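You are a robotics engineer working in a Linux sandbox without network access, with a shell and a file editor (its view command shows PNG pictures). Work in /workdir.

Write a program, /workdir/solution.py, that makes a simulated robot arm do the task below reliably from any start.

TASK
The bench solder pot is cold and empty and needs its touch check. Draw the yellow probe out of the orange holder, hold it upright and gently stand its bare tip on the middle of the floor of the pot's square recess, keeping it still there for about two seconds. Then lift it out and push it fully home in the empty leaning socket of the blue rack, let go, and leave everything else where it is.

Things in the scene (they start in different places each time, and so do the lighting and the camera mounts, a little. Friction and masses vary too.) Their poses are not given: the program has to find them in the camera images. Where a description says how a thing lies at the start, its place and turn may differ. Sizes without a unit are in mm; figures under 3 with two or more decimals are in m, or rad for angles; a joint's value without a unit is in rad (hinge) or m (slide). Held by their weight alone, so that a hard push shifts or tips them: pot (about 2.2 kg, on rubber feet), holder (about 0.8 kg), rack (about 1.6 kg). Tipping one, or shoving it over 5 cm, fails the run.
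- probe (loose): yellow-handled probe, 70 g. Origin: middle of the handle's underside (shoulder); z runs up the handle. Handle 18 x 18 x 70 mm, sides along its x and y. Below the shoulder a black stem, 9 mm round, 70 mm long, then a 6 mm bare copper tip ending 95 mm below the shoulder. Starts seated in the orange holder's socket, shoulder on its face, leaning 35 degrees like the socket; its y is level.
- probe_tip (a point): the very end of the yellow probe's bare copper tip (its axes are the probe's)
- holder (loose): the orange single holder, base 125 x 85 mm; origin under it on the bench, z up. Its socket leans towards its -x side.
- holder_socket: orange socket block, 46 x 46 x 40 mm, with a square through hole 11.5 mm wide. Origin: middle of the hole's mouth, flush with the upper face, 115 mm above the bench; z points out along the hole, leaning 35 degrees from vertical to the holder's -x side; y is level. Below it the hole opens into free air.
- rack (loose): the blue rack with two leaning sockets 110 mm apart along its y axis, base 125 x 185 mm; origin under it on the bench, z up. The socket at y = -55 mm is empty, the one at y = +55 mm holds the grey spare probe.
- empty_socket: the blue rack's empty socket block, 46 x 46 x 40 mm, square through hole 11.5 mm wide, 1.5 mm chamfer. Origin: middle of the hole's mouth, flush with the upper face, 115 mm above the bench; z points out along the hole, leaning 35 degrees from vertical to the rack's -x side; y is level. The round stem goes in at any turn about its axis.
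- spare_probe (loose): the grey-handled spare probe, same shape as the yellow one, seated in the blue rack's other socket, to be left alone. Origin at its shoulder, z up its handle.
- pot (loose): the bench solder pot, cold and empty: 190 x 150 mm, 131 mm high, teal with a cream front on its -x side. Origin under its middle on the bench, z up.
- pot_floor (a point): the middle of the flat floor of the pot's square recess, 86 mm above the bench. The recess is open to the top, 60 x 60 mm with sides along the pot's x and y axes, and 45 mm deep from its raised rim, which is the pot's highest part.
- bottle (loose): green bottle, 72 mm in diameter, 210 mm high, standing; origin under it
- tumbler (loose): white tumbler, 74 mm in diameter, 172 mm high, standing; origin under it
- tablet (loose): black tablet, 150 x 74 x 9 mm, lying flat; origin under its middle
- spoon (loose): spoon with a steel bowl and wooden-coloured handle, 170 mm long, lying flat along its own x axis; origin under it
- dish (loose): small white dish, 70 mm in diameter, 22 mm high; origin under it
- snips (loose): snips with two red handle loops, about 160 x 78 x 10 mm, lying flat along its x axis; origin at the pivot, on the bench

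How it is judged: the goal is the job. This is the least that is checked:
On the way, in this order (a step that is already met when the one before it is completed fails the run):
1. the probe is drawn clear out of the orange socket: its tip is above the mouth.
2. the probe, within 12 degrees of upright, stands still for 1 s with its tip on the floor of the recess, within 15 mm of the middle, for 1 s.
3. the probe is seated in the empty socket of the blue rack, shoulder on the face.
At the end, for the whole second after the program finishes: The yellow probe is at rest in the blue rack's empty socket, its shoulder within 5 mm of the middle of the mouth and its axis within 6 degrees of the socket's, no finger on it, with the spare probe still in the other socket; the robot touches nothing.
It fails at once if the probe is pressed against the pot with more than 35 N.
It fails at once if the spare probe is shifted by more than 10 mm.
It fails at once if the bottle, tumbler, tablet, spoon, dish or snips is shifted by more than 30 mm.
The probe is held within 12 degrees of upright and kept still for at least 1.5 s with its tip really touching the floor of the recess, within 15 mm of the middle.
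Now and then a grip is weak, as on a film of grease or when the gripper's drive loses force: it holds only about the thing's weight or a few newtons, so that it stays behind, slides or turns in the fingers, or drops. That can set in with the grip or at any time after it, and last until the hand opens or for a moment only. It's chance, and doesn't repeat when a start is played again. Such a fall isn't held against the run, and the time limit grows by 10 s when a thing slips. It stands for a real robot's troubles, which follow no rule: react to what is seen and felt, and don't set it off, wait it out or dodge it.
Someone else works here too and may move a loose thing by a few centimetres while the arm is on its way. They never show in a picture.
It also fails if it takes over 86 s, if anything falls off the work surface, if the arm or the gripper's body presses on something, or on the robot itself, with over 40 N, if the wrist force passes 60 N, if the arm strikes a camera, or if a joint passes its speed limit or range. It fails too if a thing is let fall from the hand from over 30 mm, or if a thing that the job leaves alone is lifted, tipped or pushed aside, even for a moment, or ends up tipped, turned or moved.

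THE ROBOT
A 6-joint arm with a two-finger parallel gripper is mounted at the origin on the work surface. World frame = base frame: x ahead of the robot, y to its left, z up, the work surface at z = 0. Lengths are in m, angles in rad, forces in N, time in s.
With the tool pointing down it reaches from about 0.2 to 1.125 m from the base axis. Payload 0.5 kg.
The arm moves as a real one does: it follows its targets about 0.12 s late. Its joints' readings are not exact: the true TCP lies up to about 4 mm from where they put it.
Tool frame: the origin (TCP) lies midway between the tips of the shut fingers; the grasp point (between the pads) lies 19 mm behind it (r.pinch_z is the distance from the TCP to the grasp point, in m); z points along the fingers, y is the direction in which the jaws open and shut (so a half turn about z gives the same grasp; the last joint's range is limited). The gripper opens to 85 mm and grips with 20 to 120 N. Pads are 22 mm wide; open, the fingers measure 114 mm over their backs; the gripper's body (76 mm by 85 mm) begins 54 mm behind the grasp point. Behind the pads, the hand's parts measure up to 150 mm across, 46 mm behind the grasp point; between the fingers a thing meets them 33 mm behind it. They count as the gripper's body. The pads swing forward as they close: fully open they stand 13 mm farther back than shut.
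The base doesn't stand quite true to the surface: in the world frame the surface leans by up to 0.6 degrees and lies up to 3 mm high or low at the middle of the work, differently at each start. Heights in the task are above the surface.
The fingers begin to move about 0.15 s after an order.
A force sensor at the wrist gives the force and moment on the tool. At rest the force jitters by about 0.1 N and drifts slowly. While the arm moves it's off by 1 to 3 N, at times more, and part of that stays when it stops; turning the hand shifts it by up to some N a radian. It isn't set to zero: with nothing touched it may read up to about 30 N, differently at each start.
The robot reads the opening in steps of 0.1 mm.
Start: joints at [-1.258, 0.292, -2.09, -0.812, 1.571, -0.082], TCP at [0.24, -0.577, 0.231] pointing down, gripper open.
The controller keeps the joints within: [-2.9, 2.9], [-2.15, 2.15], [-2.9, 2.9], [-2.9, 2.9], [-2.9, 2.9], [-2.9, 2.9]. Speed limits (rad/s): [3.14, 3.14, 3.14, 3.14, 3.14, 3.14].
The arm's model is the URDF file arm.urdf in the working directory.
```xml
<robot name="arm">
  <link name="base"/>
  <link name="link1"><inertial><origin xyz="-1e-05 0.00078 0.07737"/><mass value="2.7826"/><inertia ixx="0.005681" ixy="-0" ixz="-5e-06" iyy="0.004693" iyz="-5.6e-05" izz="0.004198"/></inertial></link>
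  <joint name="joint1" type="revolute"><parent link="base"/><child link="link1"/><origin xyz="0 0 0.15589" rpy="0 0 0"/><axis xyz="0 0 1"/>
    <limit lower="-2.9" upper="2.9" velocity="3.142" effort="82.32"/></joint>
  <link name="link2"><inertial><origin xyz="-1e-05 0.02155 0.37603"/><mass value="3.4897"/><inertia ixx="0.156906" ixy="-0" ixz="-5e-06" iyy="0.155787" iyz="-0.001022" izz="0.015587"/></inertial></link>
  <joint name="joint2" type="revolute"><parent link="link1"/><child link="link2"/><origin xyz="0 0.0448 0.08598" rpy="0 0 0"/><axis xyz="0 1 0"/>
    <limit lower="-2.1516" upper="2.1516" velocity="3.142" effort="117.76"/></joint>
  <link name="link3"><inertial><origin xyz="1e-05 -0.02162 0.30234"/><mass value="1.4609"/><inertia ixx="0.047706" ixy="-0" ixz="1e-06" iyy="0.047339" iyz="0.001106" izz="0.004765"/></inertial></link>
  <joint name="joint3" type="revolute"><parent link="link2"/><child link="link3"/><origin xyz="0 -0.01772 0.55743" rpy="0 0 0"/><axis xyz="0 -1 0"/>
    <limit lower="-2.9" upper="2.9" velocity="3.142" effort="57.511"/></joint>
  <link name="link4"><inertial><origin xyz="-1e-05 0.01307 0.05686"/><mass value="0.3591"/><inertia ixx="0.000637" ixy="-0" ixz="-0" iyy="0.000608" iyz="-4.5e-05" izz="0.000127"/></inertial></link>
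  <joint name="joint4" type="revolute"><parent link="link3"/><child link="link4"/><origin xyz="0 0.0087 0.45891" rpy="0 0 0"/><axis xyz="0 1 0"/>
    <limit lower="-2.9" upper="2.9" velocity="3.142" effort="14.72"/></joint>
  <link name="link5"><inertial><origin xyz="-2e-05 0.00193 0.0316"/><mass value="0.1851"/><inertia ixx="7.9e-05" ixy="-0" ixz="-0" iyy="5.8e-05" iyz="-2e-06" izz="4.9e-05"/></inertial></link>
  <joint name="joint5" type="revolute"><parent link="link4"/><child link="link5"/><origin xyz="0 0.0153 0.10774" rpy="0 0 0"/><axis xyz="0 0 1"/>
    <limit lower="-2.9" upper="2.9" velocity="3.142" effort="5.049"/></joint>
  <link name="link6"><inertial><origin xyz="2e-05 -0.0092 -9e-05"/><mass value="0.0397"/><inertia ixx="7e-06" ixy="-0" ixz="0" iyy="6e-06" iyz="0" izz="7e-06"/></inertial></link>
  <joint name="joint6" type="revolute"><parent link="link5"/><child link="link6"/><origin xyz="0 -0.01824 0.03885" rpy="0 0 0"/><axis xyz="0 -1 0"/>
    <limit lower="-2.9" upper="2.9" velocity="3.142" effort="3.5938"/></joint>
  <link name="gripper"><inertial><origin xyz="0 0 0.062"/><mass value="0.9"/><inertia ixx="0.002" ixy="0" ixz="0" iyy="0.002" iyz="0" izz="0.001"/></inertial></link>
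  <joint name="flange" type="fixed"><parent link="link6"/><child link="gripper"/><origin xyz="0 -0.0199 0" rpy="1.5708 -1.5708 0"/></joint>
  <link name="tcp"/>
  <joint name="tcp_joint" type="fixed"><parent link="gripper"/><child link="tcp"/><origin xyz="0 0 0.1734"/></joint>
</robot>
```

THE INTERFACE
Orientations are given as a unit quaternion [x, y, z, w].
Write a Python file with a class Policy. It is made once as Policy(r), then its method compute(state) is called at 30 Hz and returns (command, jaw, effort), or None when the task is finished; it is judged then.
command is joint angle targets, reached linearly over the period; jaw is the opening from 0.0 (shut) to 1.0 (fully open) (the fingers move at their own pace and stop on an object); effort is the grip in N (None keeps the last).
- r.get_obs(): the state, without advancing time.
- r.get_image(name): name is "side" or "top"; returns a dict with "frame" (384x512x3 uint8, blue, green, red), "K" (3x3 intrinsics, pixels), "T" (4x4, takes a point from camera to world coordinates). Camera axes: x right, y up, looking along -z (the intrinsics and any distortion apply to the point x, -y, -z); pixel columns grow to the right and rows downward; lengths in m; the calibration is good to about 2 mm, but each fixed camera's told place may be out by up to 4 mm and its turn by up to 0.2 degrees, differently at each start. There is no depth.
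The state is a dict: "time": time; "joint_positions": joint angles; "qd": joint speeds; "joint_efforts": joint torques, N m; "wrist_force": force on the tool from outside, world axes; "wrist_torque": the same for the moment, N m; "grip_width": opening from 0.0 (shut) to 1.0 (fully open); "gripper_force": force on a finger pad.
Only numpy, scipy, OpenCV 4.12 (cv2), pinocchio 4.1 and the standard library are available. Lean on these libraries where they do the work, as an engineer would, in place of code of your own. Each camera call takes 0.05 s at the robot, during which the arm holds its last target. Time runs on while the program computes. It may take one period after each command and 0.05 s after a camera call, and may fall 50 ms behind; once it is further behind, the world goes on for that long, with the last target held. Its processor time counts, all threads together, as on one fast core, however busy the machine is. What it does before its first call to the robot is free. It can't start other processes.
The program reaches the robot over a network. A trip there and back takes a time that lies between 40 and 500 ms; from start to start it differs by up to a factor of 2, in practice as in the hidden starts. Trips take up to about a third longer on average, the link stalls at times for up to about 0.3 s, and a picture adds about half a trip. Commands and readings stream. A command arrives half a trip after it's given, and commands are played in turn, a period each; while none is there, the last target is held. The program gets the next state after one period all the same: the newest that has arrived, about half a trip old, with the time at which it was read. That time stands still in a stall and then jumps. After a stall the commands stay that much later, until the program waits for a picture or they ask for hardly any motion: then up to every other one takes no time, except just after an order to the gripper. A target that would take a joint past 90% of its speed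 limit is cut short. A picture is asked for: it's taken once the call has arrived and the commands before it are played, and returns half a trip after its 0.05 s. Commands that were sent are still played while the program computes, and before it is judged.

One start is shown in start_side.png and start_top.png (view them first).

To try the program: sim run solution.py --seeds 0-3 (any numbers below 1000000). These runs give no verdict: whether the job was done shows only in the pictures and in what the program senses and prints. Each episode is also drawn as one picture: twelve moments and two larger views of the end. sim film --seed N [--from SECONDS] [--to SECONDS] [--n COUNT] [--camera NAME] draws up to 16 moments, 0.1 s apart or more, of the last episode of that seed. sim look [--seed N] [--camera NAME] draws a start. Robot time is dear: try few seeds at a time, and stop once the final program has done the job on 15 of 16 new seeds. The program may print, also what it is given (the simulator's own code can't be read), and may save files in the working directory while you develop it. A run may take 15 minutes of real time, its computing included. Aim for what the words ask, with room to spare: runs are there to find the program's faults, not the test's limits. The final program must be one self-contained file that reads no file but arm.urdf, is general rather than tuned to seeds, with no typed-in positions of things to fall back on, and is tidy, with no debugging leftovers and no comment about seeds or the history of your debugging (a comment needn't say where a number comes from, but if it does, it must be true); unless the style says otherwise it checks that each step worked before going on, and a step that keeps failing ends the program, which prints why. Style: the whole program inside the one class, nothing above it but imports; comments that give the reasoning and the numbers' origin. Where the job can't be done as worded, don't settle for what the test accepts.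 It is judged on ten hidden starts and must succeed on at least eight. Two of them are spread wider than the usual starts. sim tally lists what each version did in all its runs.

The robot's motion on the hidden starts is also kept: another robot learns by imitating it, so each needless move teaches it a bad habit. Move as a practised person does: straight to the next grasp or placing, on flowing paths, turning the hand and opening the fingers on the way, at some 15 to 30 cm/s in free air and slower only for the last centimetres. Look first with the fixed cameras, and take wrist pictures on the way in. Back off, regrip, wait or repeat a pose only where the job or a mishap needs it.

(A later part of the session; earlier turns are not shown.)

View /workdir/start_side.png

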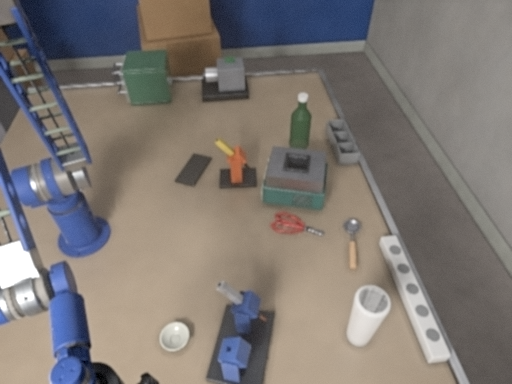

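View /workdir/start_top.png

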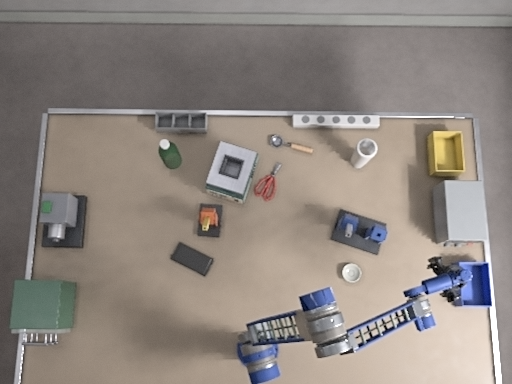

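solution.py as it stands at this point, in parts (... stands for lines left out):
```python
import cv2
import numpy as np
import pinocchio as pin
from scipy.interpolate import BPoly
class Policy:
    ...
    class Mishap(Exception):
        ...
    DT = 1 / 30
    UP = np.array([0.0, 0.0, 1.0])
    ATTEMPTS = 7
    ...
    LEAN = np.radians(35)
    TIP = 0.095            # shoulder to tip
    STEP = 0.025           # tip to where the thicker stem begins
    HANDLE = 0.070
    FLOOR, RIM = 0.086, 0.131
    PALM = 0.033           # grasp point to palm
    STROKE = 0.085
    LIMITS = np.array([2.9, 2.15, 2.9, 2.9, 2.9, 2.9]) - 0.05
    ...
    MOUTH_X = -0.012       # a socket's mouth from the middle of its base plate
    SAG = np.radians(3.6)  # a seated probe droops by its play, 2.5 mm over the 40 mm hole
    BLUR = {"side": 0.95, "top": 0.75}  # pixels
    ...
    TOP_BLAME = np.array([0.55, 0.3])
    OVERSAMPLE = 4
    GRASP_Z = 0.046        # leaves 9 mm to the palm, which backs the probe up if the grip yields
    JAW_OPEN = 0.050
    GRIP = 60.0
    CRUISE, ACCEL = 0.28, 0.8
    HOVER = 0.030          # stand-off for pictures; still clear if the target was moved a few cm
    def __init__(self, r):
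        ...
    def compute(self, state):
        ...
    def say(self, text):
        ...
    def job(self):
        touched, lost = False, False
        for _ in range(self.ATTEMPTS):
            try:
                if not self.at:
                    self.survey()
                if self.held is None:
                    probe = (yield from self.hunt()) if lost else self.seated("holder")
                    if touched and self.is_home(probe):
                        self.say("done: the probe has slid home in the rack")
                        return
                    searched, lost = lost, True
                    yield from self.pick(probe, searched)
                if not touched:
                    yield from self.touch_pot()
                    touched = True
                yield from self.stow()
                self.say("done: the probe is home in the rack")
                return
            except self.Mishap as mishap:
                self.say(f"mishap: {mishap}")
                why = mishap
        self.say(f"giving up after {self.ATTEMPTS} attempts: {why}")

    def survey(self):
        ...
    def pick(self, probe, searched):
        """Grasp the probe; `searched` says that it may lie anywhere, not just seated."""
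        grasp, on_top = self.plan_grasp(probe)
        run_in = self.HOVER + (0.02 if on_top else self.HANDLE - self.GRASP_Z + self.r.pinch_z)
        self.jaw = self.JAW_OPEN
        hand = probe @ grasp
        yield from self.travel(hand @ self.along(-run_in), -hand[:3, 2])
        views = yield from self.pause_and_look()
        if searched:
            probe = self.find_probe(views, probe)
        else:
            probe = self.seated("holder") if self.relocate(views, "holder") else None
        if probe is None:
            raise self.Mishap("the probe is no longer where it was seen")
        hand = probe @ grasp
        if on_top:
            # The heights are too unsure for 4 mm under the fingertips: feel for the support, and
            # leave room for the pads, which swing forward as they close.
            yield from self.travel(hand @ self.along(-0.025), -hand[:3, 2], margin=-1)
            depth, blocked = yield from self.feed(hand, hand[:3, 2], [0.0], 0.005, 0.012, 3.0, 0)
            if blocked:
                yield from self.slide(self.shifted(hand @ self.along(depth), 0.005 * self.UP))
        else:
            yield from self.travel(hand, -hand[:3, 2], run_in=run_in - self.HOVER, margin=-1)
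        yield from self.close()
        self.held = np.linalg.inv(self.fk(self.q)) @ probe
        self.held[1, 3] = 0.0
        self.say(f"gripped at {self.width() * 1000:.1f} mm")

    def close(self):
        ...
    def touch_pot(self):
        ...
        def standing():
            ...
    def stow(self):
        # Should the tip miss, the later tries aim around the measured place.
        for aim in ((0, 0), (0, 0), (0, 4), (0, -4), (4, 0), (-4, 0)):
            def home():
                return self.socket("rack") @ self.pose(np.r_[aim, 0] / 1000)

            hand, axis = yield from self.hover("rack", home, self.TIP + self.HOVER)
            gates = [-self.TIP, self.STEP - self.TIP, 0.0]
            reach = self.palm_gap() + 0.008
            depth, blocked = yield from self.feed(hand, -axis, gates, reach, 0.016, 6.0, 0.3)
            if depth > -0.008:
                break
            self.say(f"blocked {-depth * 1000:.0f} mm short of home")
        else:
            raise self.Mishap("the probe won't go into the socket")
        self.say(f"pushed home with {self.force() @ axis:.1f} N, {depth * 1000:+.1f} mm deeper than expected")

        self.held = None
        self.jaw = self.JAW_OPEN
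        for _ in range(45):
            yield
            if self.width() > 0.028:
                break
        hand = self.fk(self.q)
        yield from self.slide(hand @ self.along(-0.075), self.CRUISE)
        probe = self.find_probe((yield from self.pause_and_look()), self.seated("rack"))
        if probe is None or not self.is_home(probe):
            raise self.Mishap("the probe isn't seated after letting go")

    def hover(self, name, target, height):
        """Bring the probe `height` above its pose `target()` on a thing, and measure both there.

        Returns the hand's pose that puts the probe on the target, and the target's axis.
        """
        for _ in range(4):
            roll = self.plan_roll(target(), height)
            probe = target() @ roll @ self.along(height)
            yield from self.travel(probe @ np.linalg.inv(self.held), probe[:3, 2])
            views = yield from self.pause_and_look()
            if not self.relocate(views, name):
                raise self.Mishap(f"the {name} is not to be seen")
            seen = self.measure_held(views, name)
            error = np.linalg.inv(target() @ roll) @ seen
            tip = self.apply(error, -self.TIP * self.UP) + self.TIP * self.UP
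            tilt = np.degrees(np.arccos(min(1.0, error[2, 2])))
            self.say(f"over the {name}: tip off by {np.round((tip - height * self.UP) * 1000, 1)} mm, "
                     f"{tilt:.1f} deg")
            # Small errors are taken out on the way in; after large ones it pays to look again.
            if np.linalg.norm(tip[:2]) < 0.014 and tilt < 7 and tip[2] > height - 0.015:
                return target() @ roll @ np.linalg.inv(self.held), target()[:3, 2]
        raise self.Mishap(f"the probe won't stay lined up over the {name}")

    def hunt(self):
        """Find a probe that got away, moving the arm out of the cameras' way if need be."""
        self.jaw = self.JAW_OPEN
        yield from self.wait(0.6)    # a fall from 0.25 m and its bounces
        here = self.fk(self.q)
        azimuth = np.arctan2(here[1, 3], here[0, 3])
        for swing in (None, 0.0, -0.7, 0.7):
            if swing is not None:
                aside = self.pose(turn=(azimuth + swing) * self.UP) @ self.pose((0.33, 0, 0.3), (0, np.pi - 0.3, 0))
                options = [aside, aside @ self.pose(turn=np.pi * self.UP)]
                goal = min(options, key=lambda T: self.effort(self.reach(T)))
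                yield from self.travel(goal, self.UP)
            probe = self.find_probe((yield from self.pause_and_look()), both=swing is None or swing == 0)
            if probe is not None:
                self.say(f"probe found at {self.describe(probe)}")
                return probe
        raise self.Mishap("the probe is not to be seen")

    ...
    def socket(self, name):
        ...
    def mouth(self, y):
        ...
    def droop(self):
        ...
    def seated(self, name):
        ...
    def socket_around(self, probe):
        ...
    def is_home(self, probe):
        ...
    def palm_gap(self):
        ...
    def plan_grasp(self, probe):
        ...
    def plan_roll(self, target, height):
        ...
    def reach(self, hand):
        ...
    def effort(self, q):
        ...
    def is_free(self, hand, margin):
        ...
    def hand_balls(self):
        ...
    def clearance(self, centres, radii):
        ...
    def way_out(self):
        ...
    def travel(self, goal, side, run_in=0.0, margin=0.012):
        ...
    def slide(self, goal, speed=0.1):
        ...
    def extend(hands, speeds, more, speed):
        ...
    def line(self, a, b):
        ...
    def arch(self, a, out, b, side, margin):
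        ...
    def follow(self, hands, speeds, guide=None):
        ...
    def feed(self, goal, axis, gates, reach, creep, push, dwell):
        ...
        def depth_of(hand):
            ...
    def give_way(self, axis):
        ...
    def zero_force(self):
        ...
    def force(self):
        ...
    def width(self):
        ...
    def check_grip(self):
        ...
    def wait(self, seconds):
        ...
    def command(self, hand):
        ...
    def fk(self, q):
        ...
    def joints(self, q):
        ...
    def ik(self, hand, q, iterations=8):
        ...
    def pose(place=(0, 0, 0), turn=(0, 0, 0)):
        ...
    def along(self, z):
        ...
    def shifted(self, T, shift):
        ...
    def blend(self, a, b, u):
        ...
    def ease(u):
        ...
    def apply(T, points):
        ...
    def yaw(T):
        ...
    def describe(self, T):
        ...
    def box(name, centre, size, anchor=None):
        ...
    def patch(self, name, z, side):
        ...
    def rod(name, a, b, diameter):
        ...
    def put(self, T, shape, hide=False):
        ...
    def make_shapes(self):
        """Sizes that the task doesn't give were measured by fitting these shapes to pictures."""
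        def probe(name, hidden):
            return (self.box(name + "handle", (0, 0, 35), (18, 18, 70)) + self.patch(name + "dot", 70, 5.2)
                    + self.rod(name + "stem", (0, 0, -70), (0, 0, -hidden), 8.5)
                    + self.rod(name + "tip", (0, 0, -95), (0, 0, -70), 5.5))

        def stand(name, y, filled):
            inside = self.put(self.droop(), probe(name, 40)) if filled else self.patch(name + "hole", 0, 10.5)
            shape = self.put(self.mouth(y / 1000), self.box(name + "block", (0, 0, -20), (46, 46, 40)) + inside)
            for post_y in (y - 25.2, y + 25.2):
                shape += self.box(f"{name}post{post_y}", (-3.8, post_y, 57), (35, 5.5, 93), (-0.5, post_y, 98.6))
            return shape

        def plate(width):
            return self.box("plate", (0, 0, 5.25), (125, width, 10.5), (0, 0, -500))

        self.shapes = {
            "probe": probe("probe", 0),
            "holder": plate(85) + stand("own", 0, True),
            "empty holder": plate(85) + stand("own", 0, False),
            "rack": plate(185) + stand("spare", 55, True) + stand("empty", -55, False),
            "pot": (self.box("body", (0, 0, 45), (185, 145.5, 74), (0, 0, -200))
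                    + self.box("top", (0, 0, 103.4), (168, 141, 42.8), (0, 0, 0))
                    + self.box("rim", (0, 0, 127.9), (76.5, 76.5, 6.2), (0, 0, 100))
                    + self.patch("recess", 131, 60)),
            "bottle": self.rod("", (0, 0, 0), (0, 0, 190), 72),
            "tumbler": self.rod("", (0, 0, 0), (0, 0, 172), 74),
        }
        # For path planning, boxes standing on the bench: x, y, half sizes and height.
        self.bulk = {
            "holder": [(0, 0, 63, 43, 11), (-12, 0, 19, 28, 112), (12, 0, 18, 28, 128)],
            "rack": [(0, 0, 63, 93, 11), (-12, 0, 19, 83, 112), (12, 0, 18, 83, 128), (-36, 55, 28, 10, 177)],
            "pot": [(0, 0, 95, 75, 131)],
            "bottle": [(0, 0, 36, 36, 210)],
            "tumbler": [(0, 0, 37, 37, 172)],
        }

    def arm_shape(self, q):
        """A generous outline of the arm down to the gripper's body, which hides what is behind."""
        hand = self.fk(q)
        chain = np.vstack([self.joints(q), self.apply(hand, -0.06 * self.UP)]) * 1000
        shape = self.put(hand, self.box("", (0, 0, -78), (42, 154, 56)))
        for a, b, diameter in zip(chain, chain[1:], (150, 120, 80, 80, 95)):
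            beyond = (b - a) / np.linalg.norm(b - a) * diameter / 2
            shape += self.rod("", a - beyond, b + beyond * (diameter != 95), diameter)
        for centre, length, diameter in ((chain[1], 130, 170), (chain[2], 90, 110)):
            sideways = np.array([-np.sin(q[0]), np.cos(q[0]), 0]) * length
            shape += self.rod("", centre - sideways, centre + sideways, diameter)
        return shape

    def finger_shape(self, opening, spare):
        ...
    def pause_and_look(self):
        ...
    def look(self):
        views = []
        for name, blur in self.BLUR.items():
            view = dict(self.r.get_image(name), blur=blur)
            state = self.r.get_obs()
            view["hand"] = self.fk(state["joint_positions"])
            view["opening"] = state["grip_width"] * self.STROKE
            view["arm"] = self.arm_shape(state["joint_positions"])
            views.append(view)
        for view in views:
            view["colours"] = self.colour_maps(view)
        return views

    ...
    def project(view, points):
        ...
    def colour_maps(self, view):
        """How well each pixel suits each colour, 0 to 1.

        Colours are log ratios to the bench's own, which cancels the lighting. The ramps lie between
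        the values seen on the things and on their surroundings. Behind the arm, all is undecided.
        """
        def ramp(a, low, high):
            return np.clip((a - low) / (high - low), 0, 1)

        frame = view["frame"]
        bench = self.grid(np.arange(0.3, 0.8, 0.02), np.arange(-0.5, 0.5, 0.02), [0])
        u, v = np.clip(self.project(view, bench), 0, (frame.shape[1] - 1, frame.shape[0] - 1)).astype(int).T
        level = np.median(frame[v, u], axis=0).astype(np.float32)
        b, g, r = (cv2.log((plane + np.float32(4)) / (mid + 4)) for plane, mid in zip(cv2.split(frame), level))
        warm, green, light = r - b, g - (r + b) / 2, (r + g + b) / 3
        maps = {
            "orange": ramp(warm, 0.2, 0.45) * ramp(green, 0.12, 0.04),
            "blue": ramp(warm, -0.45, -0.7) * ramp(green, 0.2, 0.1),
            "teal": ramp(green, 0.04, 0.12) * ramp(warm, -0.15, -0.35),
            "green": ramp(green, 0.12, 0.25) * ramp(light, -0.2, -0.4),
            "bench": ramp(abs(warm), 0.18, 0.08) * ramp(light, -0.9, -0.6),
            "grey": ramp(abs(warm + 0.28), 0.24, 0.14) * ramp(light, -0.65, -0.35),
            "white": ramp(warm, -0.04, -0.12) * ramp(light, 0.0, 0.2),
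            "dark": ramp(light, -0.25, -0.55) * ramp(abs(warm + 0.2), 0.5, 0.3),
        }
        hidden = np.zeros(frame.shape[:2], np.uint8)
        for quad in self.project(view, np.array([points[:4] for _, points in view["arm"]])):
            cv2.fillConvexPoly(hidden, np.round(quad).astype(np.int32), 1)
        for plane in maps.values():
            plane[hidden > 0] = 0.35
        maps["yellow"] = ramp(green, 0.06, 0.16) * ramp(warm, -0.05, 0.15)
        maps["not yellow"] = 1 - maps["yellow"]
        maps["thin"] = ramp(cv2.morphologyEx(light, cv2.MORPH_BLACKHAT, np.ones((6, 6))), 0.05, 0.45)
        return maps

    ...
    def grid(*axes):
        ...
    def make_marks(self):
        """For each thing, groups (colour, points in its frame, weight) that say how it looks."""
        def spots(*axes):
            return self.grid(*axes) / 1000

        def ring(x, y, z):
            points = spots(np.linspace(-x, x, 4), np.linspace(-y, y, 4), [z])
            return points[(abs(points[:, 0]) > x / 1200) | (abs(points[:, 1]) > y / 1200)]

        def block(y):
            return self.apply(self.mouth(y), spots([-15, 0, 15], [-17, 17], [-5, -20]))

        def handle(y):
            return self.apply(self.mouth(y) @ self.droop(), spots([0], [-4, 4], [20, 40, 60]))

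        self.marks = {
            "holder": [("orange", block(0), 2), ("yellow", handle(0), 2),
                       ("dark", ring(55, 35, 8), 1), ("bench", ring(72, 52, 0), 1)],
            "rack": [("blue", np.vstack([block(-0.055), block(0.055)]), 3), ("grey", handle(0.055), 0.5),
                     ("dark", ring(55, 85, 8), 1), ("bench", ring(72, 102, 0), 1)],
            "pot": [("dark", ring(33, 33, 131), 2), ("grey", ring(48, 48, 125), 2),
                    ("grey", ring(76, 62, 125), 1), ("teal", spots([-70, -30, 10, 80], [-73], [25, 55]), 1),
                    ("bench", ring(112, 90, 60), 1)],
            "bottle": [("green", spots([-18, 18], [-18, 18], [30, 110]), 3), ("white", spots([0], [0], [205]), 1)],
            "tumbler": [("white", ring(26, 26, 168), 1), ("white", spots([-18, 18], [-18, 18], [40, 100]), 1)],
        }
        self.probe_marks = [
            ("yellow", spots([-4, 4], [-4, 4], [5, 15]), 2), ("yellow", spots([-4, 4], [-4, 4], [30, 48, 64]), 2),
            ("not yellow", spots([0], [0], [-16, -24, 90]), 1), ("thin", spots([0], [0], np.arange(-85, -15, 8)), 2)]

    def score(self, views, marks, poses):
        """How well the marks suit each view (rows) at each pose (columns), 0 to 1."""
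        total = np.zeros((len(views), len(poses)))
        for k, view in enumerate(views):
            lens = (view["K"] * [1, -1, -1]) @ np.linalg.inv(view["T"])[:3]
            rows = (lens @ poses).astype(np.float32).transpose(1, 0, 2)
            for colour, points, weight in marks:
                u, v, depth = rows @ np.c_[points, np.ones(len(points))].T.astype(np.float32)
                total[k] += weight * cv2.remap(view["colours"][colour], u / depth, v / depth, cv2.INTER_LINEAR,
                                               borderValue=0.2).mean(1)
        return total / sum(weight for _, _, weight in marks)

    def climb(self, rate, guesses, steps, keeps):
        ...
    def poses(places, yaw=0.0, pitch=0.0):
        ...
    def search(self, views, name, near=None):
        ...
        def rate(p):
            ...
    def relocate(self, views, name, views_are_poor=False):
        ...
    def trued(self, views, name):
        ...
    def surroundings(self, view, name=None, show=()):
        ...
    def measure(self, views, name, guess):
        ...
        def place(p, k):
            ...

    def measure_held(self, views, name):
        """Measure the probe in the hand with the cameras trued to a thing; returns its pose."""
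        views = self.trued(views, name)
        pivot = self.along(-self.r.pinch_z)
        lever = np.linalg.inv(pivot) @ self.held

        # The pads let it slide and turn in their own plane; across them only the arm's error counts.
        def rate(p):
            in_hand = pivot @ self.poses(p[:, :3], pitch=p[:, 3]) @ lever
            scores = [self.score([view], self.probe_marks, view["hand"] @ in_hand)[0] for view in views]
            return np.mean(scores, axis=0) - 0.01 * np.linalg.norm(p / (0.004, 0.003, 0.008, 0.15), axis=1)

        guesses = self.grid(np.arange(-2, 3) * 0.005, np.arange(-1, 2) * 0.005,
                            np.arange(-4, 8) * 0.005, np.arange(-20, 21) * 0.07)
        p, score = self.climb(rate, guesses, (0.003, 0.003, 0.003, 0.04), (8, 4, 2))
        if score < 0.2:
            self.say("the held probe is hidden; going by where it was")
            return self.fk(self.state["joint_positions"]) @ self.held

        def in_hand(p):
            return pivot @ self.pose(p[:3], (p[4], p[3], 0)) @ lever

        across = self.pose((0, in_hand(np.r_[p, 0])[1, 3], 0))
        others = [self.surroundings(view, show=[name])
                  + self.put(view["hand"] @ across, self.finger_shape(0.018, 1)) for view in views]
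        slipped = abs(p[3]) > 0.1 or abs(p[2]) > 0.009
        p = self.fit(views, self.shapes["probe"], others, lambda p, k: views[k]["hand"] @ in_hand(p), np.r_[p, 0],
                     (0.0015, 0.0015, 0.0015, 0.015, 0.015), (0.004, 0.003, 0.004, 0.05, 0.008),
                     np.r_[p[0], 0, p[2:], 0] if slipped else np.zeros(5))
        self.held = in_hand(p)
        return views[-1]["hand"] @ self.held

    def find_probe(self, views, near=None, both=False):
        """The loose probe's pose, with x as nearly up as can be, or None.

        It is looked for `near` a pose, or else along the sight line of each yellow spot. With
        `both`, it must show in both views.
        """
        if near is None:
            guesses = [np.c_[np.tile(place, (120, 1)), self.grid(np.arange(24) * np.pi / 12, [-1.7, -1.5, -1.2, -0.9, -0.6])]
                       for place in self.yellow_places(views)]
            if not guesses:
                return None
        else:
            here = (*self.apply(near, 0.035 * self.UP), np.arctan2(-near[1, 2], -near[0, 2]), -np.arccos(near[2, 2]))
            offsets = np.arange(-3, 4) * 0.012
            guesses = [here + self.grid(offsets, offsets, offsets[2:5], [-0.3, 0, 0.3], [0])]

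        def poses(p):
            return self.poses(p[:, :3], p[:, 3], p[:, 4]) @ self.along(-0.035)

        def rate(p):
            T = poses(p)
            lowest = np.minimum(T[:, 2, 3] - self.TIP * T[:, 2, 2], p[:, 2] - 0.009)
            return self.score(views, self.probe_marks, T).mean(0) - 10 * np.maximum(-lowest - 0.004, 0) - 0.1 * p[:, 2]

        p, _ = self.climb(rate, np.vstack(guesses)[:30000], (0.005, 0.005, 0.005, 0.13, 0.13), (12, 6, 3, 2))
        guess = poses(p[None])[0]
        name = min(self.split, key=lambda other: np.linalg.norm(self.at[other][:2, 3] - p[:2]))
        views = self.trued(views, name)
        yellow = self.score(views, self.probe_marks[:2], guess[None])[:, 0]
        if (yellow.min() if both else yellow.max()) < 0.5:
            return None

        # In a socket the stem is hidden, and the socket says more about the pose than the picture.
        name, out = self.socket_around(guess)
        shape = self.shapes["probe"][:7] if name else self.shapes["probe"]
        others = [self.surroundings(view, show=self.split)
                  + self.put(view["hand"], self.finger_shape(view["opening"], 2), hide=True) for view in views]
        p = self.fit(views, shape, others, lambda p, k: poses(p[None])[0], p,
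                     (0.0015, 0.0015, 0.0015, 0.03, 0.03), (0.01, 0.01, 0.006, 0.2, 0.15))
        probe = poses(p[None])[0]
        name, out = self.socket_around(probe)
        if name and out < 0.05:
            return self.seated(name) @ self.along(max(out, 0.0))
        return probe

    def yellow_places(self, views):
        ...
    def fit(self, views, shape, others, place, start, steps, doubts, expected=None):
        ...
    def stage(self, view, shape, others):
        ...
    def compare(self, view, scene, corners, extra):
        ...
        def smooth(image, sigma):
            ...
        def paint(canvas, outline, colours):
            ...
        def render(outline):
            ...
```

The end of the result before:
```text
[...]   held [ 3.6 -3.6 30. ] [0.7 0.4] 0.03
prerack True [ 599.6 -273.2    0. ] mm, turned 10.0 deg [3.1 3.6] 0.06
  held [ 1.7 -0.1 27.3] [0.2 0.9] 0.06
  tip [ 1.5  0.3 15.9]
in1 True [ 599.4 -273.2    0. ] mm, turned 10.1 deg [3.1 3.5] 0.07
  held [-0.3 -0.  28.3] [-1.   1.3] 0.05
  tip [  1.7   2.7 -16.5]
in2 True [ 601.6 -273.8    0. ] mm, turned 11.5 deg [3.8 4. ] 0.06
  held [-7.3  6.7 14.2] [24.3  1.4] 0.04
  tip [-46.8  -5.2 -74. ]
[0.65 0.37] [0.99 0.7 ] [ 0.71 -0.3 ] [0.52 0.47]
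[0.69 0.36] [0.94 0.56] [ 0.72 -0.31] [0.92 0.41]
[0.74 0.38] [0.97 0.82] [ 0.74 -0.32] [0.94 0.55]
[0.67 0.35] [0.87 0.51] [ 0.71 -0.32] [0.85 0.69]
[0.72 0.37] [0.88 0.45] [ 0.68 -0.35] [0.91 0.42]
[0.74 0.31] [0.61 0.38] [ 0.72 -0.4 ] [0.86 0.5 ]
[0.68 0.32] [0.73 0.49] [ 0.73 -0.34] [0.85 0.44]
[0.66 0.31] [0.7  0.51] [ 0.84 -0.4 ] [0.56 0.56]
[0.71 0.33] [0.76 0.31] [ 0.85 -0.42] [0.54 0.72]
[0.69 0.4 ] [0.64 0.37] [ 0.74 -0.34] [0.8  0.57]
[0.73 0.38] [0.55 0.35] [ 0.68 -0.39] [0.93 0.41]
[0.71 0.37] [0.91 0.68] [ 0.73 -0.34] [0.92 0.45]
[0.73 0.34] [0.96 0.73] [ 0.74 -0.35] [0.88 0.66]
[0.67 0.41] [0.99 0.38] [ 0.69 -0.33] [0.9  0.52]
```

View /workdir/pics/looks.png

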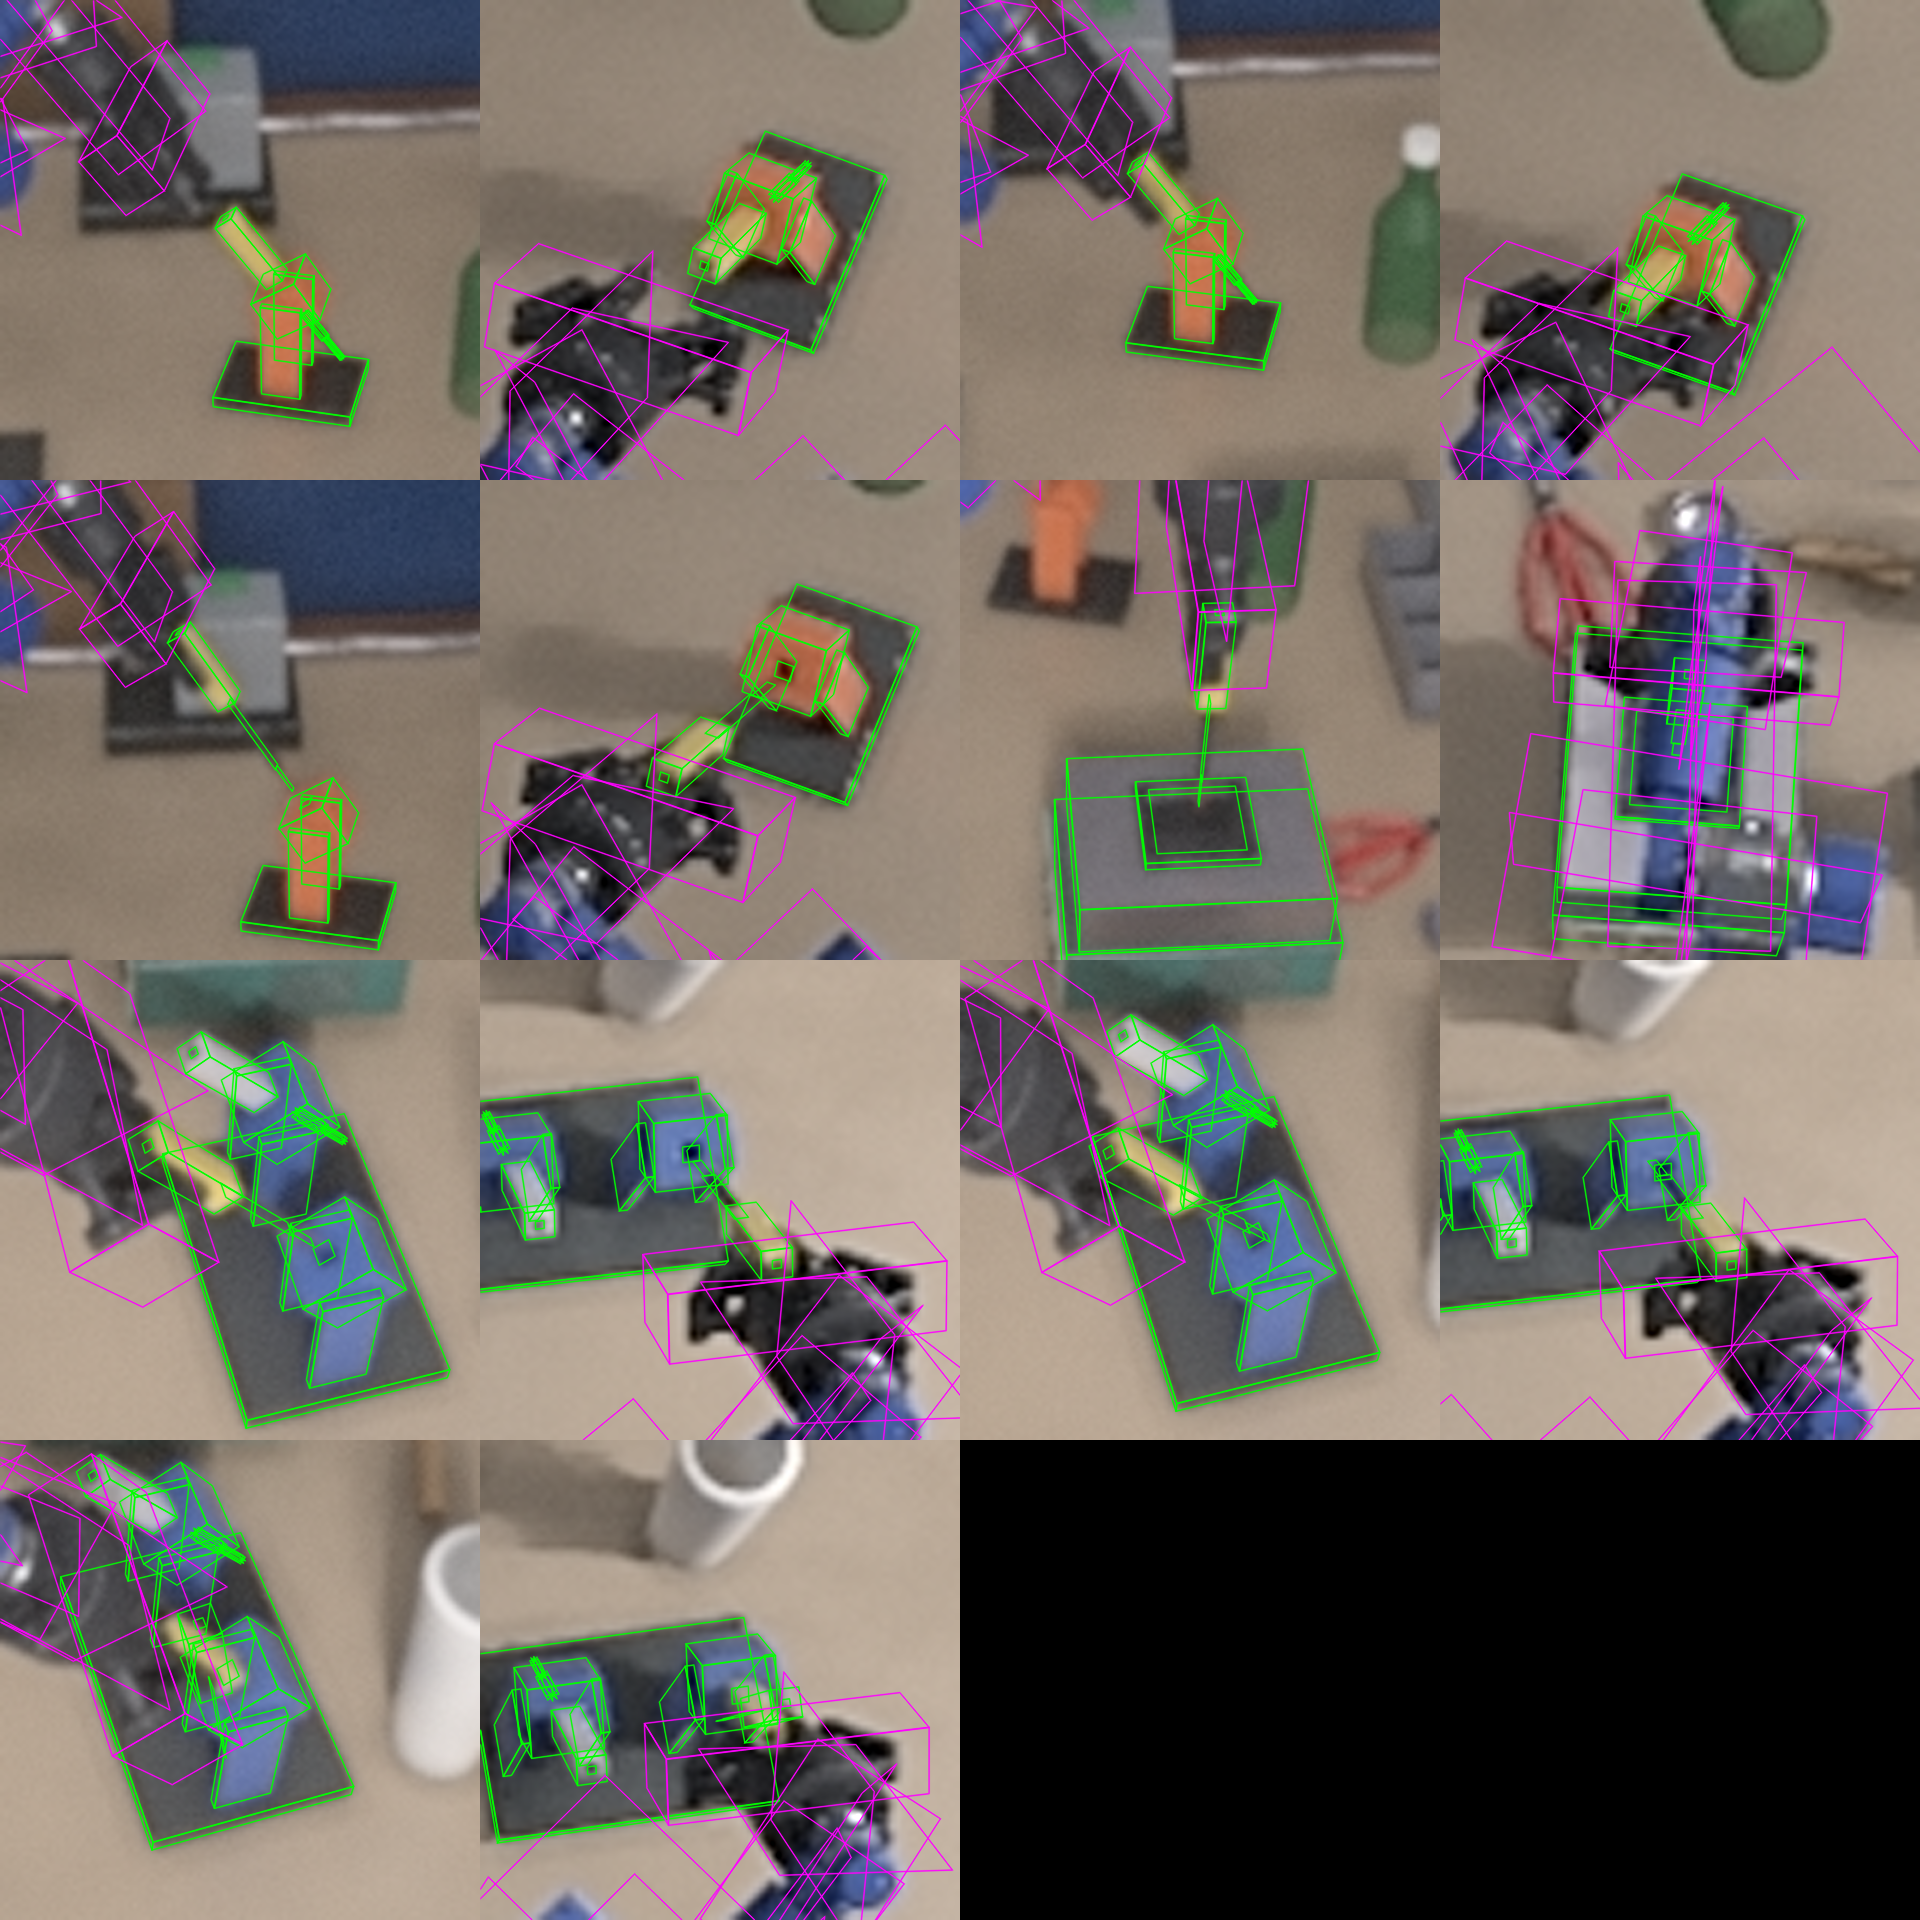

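```bash
cd /workdir; python - <<'E'
s=open('solution.py').read()
def rep(a,b):
    global s
    assert s.count(a)==1,(s.count(a),a); s=s.replace(a,b)
def between(a,b,new):
    global s
    i=s.index(a); j=s.index(b,i); s=s[:i]+new+s[j:]
between("    def find_probe(","    def fit(",'''    def find_probe(self, views, both=False):
        """The loose probe's pose, with x as nearly up as can be, or None.

        It is looked for in the sockets and along the sight line of each yellow spot. With `both`,
        it must show in both views.
        """
        def poses(p):
            return self.poses(p[:, :3], p[:, 3], p[:, 4]) @ self.along(-0.035)

        def handle_rate(views, T):
            return (self.score(views, self.handle_marks, T) + self.explained(views, T)).mean(0) / 2

        def rate(p):
            T = poses(p)
            sunk = np.maximum(np.maximum(self.TIP * T[:, 2, 2] - T[:, 2, 3], 0.009 - p[:, 2]) - 0.004, 0)
            # Seen by one camera only, its height is open; the lowest is the likeliest.
            return (handle_rate(views, T) + 0.25 * self.score(views, self.stem_marks, T).mean(0)
                    - 10 * sunk - 0.1 * p[:, 2])

        places = self.yellow_places(views)
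        if not places:
            return None
        turns = self.grid(np.arange(24) * np.pi / 12, np.radians([-100, -85, -70, -50, -30]))
        guesses = np.hstack([np.repeat(places, len(turns), axis=0), np.tile(turns, (len(places), 1))])
        p, _ = self.climb(rate, guesses, (0.005, 0.005, 0.005, 0.13, 0.13), (12, 6, 3, 2))
        free = handle_rate(views, poses(p[None]))[0]

        # In a socket the stem is hidden, and all that is left to find is how far it is in.
        for name in ("holder", "rack"):
            trued, home = self.trued(views, name), self.seated(name)
            outs = np.arange(0, 0.08, 0.003)
            rates = handle_rate(trued, np.array([home @ self.along(out) for out in outs]))
            if rates.max() > max(0.4, free - 0.12):
                p = self.fit(trued, self.shapes["handle"], self.beside_loose_probe(trued),
                             lambda p, k: home @ self.pose(p), (0, 0, outs[rates.argmax()]),
                             (0.0015, 0.0015, 0.0015), (0.003, 0.003, 0.01))
                return home @ self.along(max(p[2], 0.0))

        seen = self.score(views, self.handle_marks, poses(p[None]))
        if (seen.min() if both else seen.max()) < 0.55:
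            return None
        trued = self.trued(views, min(self.split, key=lambda name: np.linalg.norm(self.at[name][:2, 3] - p[:2])))
        p = self.fit(trued, self.shapes["probe"], self.beside_loose_probe(trued), lambda p, k: poses(p[None])[0], p,
                     (0.0015, 0.0015, 0.0015, 0.03, 0.03), (0.01, 0.01, 0.006, 0.2, 0.15))
        return poses(p[None])[0]

    def beside_loose_probe(self, views):
        return [self.surroundings(view, show=self.split)
                + self.put(view["hand"], self.finger_shape(view["opening"], 2), hide=True) for view in views]

    def explained(self, views, poses):
        """For each view and pose of the probe, the share of the yellow pixels that its handle covers."""
        shares = np.zeros((len(views), len(poses)))
        for k, view in enumerate(views):
            if view["spots"]:
                middle = np.median(self.project(view, poses[:, :3, 3]), axis=0)
                pixels = min(view["spots"], key=lambda spot: np.linalg.norm(spot.mean(0) - middle))
                pixels = (pixels[::len(pixels) // 24 + 1] @ (1, 1j)).astype(np.complex64)
                a, b = (self.project(view, poses[:, :3, 3] + z * poses[:, :3, 2]) @ (1, 1j) for z in (0.006, 0.064))
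                a, axis = a[:, None].astype(np.complex64), (b - a + 1e-3)[:, None].astype(np.complex64)
                foot = a + axis * np.clip(((pixels - a) / axis).real, 0, 1)
                metres = np.linalg.norm(poses[:, :3, 3] - view["T"][:3, 3], axis=1)[:, None] / view["K"][0, 0]
                shares[k] = np.clip((0.018 - abs(pixels - foot) * metres) / 0.008, 0, 1).mean(1)
        return shares

    def yellow_spots(self, view):
        """The pixels of each yellow patch that is about as large as the handle and over the bench."""
        _, labels, stats, centres = cv2.connectedComponentsWithStats((view["colours"]["yellow"] > 0.5).astype(np.uint8))
        spots = [np.argwhere(labels == i)[:, ::-1] for i, area in enumerate(stats[:, cv2.CC_STAT_AREA])
                 if 12 < area < 450 and np.linalg.norm(self.on_sight_line(view, centres[i], 0.1)[:2]) < 1.0]
        return sorted(spots, key=len)[-3:]

    @staticmethod
    def on_sight_line(view, pixel, z):
        sight = view["T"][:3, :3] @ (np.linalg.solve(view["K"], np.r_[pixel, 1]) * (1, -1, -1))
        return view["T"][:3, 3] + sight * (z - view["T"][2, 3]) / sight[2]

    def yellow_places(self, views):
        return [self.on_sight_line(view, spot.mean(0), z)
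                for view in views for spot in view["spots"] for z in np.arange(0.009, 0.24, 0.012)]

''')
between("        self.probe_marks = [","    def score(",'''        self.handle_marks = [("yellow", spots([-4, 4], [-4, 4], [5, 15, 32, 50, 65]), 1)]
        self.stem_marks = [("thin", spots([0], [0], np.arange(-85, -10, 8)), 1)]

''')
rep('''        maps["not yellow"] = 1 - maps["yellow"]\n''','')
rep('''            view["colours"] = self.colour_maps(view)
''','''            view["colours"] = self.colour_maps(view)
            view["spots"] = self.yellow_spots(view)
''')
rep('''            "probe": probe("probe", 0),
''','''            "probe": probe("probe", 0),
            "handle": probe("probe", 0)[:7],
''')
rep("(0, 0, -78), (42, 154, 56)","(0, 0, -80), (38, 142, 52)")
between("            scores = [self.score([view], self.probe","        guesses = self.grid(np.arange(-2",'''            scores = [self.score([view], marks, view["hand"] @ in_hand) + 0.6 * self.explained([view], view["hand"] @ in_hand)
                      for view in views]
            return np.mean(scores, axis=(0, 1)) - 0.012 * np.linalg.norm(p / (0.004, 0.003, 0.008, 0.1), axis=1)

''')
rep('''        # The pads let it slide''','''        # The handle's upper part is mostly behind the fingers, so its lower end counts twice.
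        marks = self.handle_marks + self.stem_marks + [("yellow", self.grid([-4, 4], [-4, 4], [4, 14]) / 1000, 1)]

        # The pads let it slide''')
rep("np.arange(-20, 21) * 0.07)","np.arange(-12, 13) * 0.1)")
rep('''        probe = self.find_probe((yield from self.pause_and_look()), self.seated("rack"))
''','''        views = yield from self.pause_and_look()
        self.relocate(views, "rack")
        probe = self.find_probe(views)
''')
between("    def pick(","        if on_top:\n            # The h",'''    def pick(self, probe, just_seen):
        """Grasp the probe. Unless it was `just_seen`, stop short of it to see if the holder was moved."""
        grasp, on_top = self.plan_grasp(probe)
        run_in = self.HANDLE - self.GRASP_Z + self.r.pinch_z
        self.jaw = self.JAW_OPEN
        if not just_seen:
            hand = probe @ grasp @ self.along(-run_in - self.HOVER)
            yield from self.travel(hand, -hand[:3, 2])
            views = yield from self.pause_and_look()
            if not self.relocate(views, "holder"):
                raise self.Mishap("the holder is not to be seen")
            probe = self.seated("holder")
            if self.score(self.trued(views, "holder"), self.handle_marks, probe[None]).max() < 0.5:
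                raise self.Mishap("the probe is not in the holder")
        hand = probe @ grasp
''')
rep("self.along(-0.025), -hand[:3, 2], margin=-1)","self.along(-0.025), -hand[:3, 2], run_in=0.02)")
rep("run_in=run_in - self.HOVER, margin=-1)","run_in, 0.012 if just_seen else -1)")
rep('''                    searched, lost = lost, True
                    yield from self.pick(probe, searched)''','''                    just_seen, lost = lost, True
                    yield from self.pick(probe, just_seen)''')
rep('''            probe = self.find_probe((yield from self.pause_and_look()), both=swing is None or swing == 0)
''','''            views = yield from self.pause_and_look()
            for name in self.split:
                self.relocate(views, name, views_are_poor=True)
            probe = self.find_probe(views, both=not swing)
''')
open('solution.py','w').write(s)
E
cat > dev/wrap.py <<'E'
import sys,time,pickle; sys.path.insert(0,'/workdir')
import numpy as np, solution
class Policy(solution.Policy):
    def __init__(s,r):
        super().__init__(r); s.log=[]; s.pics=[]; s.said=[]
    def tag(s):
        g=s.steps; n=[]
        while g is not None and hasattr(g,'gi_code'): n.append(g.gi_code.co_name); g=g.gi_yieldfrom
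        return n[-1]
    def say(s,t): super().say(t); s.said.append((s.state['time'],t))
    def hook(s,out): return out
    def compute(s,st):
        try: out=super().compute(st)
        except Exception:
            import traceback; print(traceback.format_exc()); out=None
        if out is None or st['time']>84:
            fn='/workdir/logs/r%d.pkl'%(time.time_ns()//1000); print(fn)
            pickle.dump((s.log,s.pics,s.said),open(fn,'wb')); return None
        out=s.hook(out)
        s.log.append(dict(st,tag=s.tag(),T=s.fk(s.q),Tm=s.fk(st['joint_positions']),q=s.q,jaw=out[1]))
        return out
    def look(s):
        v=super().look()
        s.pics.append(('%.1f'%s.state['time'],[{k:i[k] for k in('frame','K','T','hand')} for i in v],s.fk(s.q),dict(s.r.get_obs(),at=dict(s.at),split=dict(s.split),held=s.held)))
        return v
E
export OMP_NUM_THREADS=1 OPENBLAS_NUM_THREADS=1; python dev/off2.py | head -24;  unset OMP_NUM_THREADS OPENBLAS_NUM_THREADS; sim run dev/wrap.py --seeds 1
```

```text
  0.3 s  pot at [606.4 -16.4   0. ] mm, turned -0.4 deg
  0.3 s  holder at [550.7 405.4   0. ] mm, turned -17.4 deg
  0.3 s  rack at [ 599.8 -273.     0. ] mm, turned 10.1 deg
pre True [550.6 405.3   0. ] mm, turned -17.3 deg [-0.1  4.7] 0.05
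  found [[  -0.     0.  1000. ]
 [   0.     0.     6.4]] 0.03
at True [550.4 404.8   0. ] mm, turned -16.1 deg [-0.4  5.1] 0.06
  found [[   0.    -0.  1000. ]
 [   0.     0.     5.9]] 0.04
drawn True [552.7 403.6   0. ] mm, turned -16.6 deg [-0.9  4.7] 0.04
  held [-1.3 -0.5 27.4] [-0.7  0.1] 0.05
abovepot True [606.8 -15.5   0. ] mm, turned -1.0 deg [3.4 2.5] 0.08
  held [ 2.3  0.9 25.4] [0.2 0.5] 0.03
prerack True [ 599.6 -273.2    0. ] mm, turned 10.0 deg [3.1 3.6] 0.06
  held [ 2.3  0.6 25.7] [0.6 1.5] 0.06
  tip [ 1.2  0.5 17.6]
in1 True [ 599.4 -273.2    0. ] mm, turned 10.1 deg [3.1 3.5] 0.08
  held [-0.2  0.2 28.2] [-1.   1.7] 0.05
  tip [  1.6   3.1 -16.3]
in2 True [ 601.5 -273.8    0. ] mm, turned 11.5 deg [3.7 4. ] 0.07
  held [-0.3 -4.5 22.6] [8.1 1.7] 0.05
  tip [-12.8   5.8 -90.4]
[0.65 0.37] [0.99 0.7 ] [ 0.71 -0.3 ] [0.52 0.47]
[0.69 0.36] [0.94 0.56] [ 0.72 -0.31] [0.92 0.41]
seed 1: ran (25.47 s, 0.82 s of it while the program computed)
  peaks (forces smoothed over 0.04 s; joint_speed as a share of its limit): {'wrist_N': 14.13, 'joint_speed': 0.4}
  printed:
      0.0 s  pot at [456.1 116.6   0. ] mm, turned 15.1 deg
      0.0 s  holder at [432.  328.8   0. ] mm, turned -2.9 deg
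      0.0 s  rack at [ 576.9 -284.4    0. ] mm, turned 1.6 deg
      7.2 s  gripped at 17.2 mm
     10.0 s  over the pot: tip off by [ 2.   2.4 10.1] mm, 0.2 deg
     12.4 s  the held probe is hidden; going by where it was
     14.2 s  stood on the floor with 13.8 N, 0.6 deg from upright, 4.8 mm from the middle, -8.5 mm deeper than expected
     17.1 s  over the rack: tip off by [-0.8  2.7 -5.3] mm, 0.4 deg
     22.2 s  pushed home with 8.1 N, +0.0 mm deeper than expected
     23.5 s  done: the probe is home in the rack
    /workdir/logs/r1799215190933203.pkl
seed 1 drawn, picture: /workdir/pics/film_16_1.png
1 run
```

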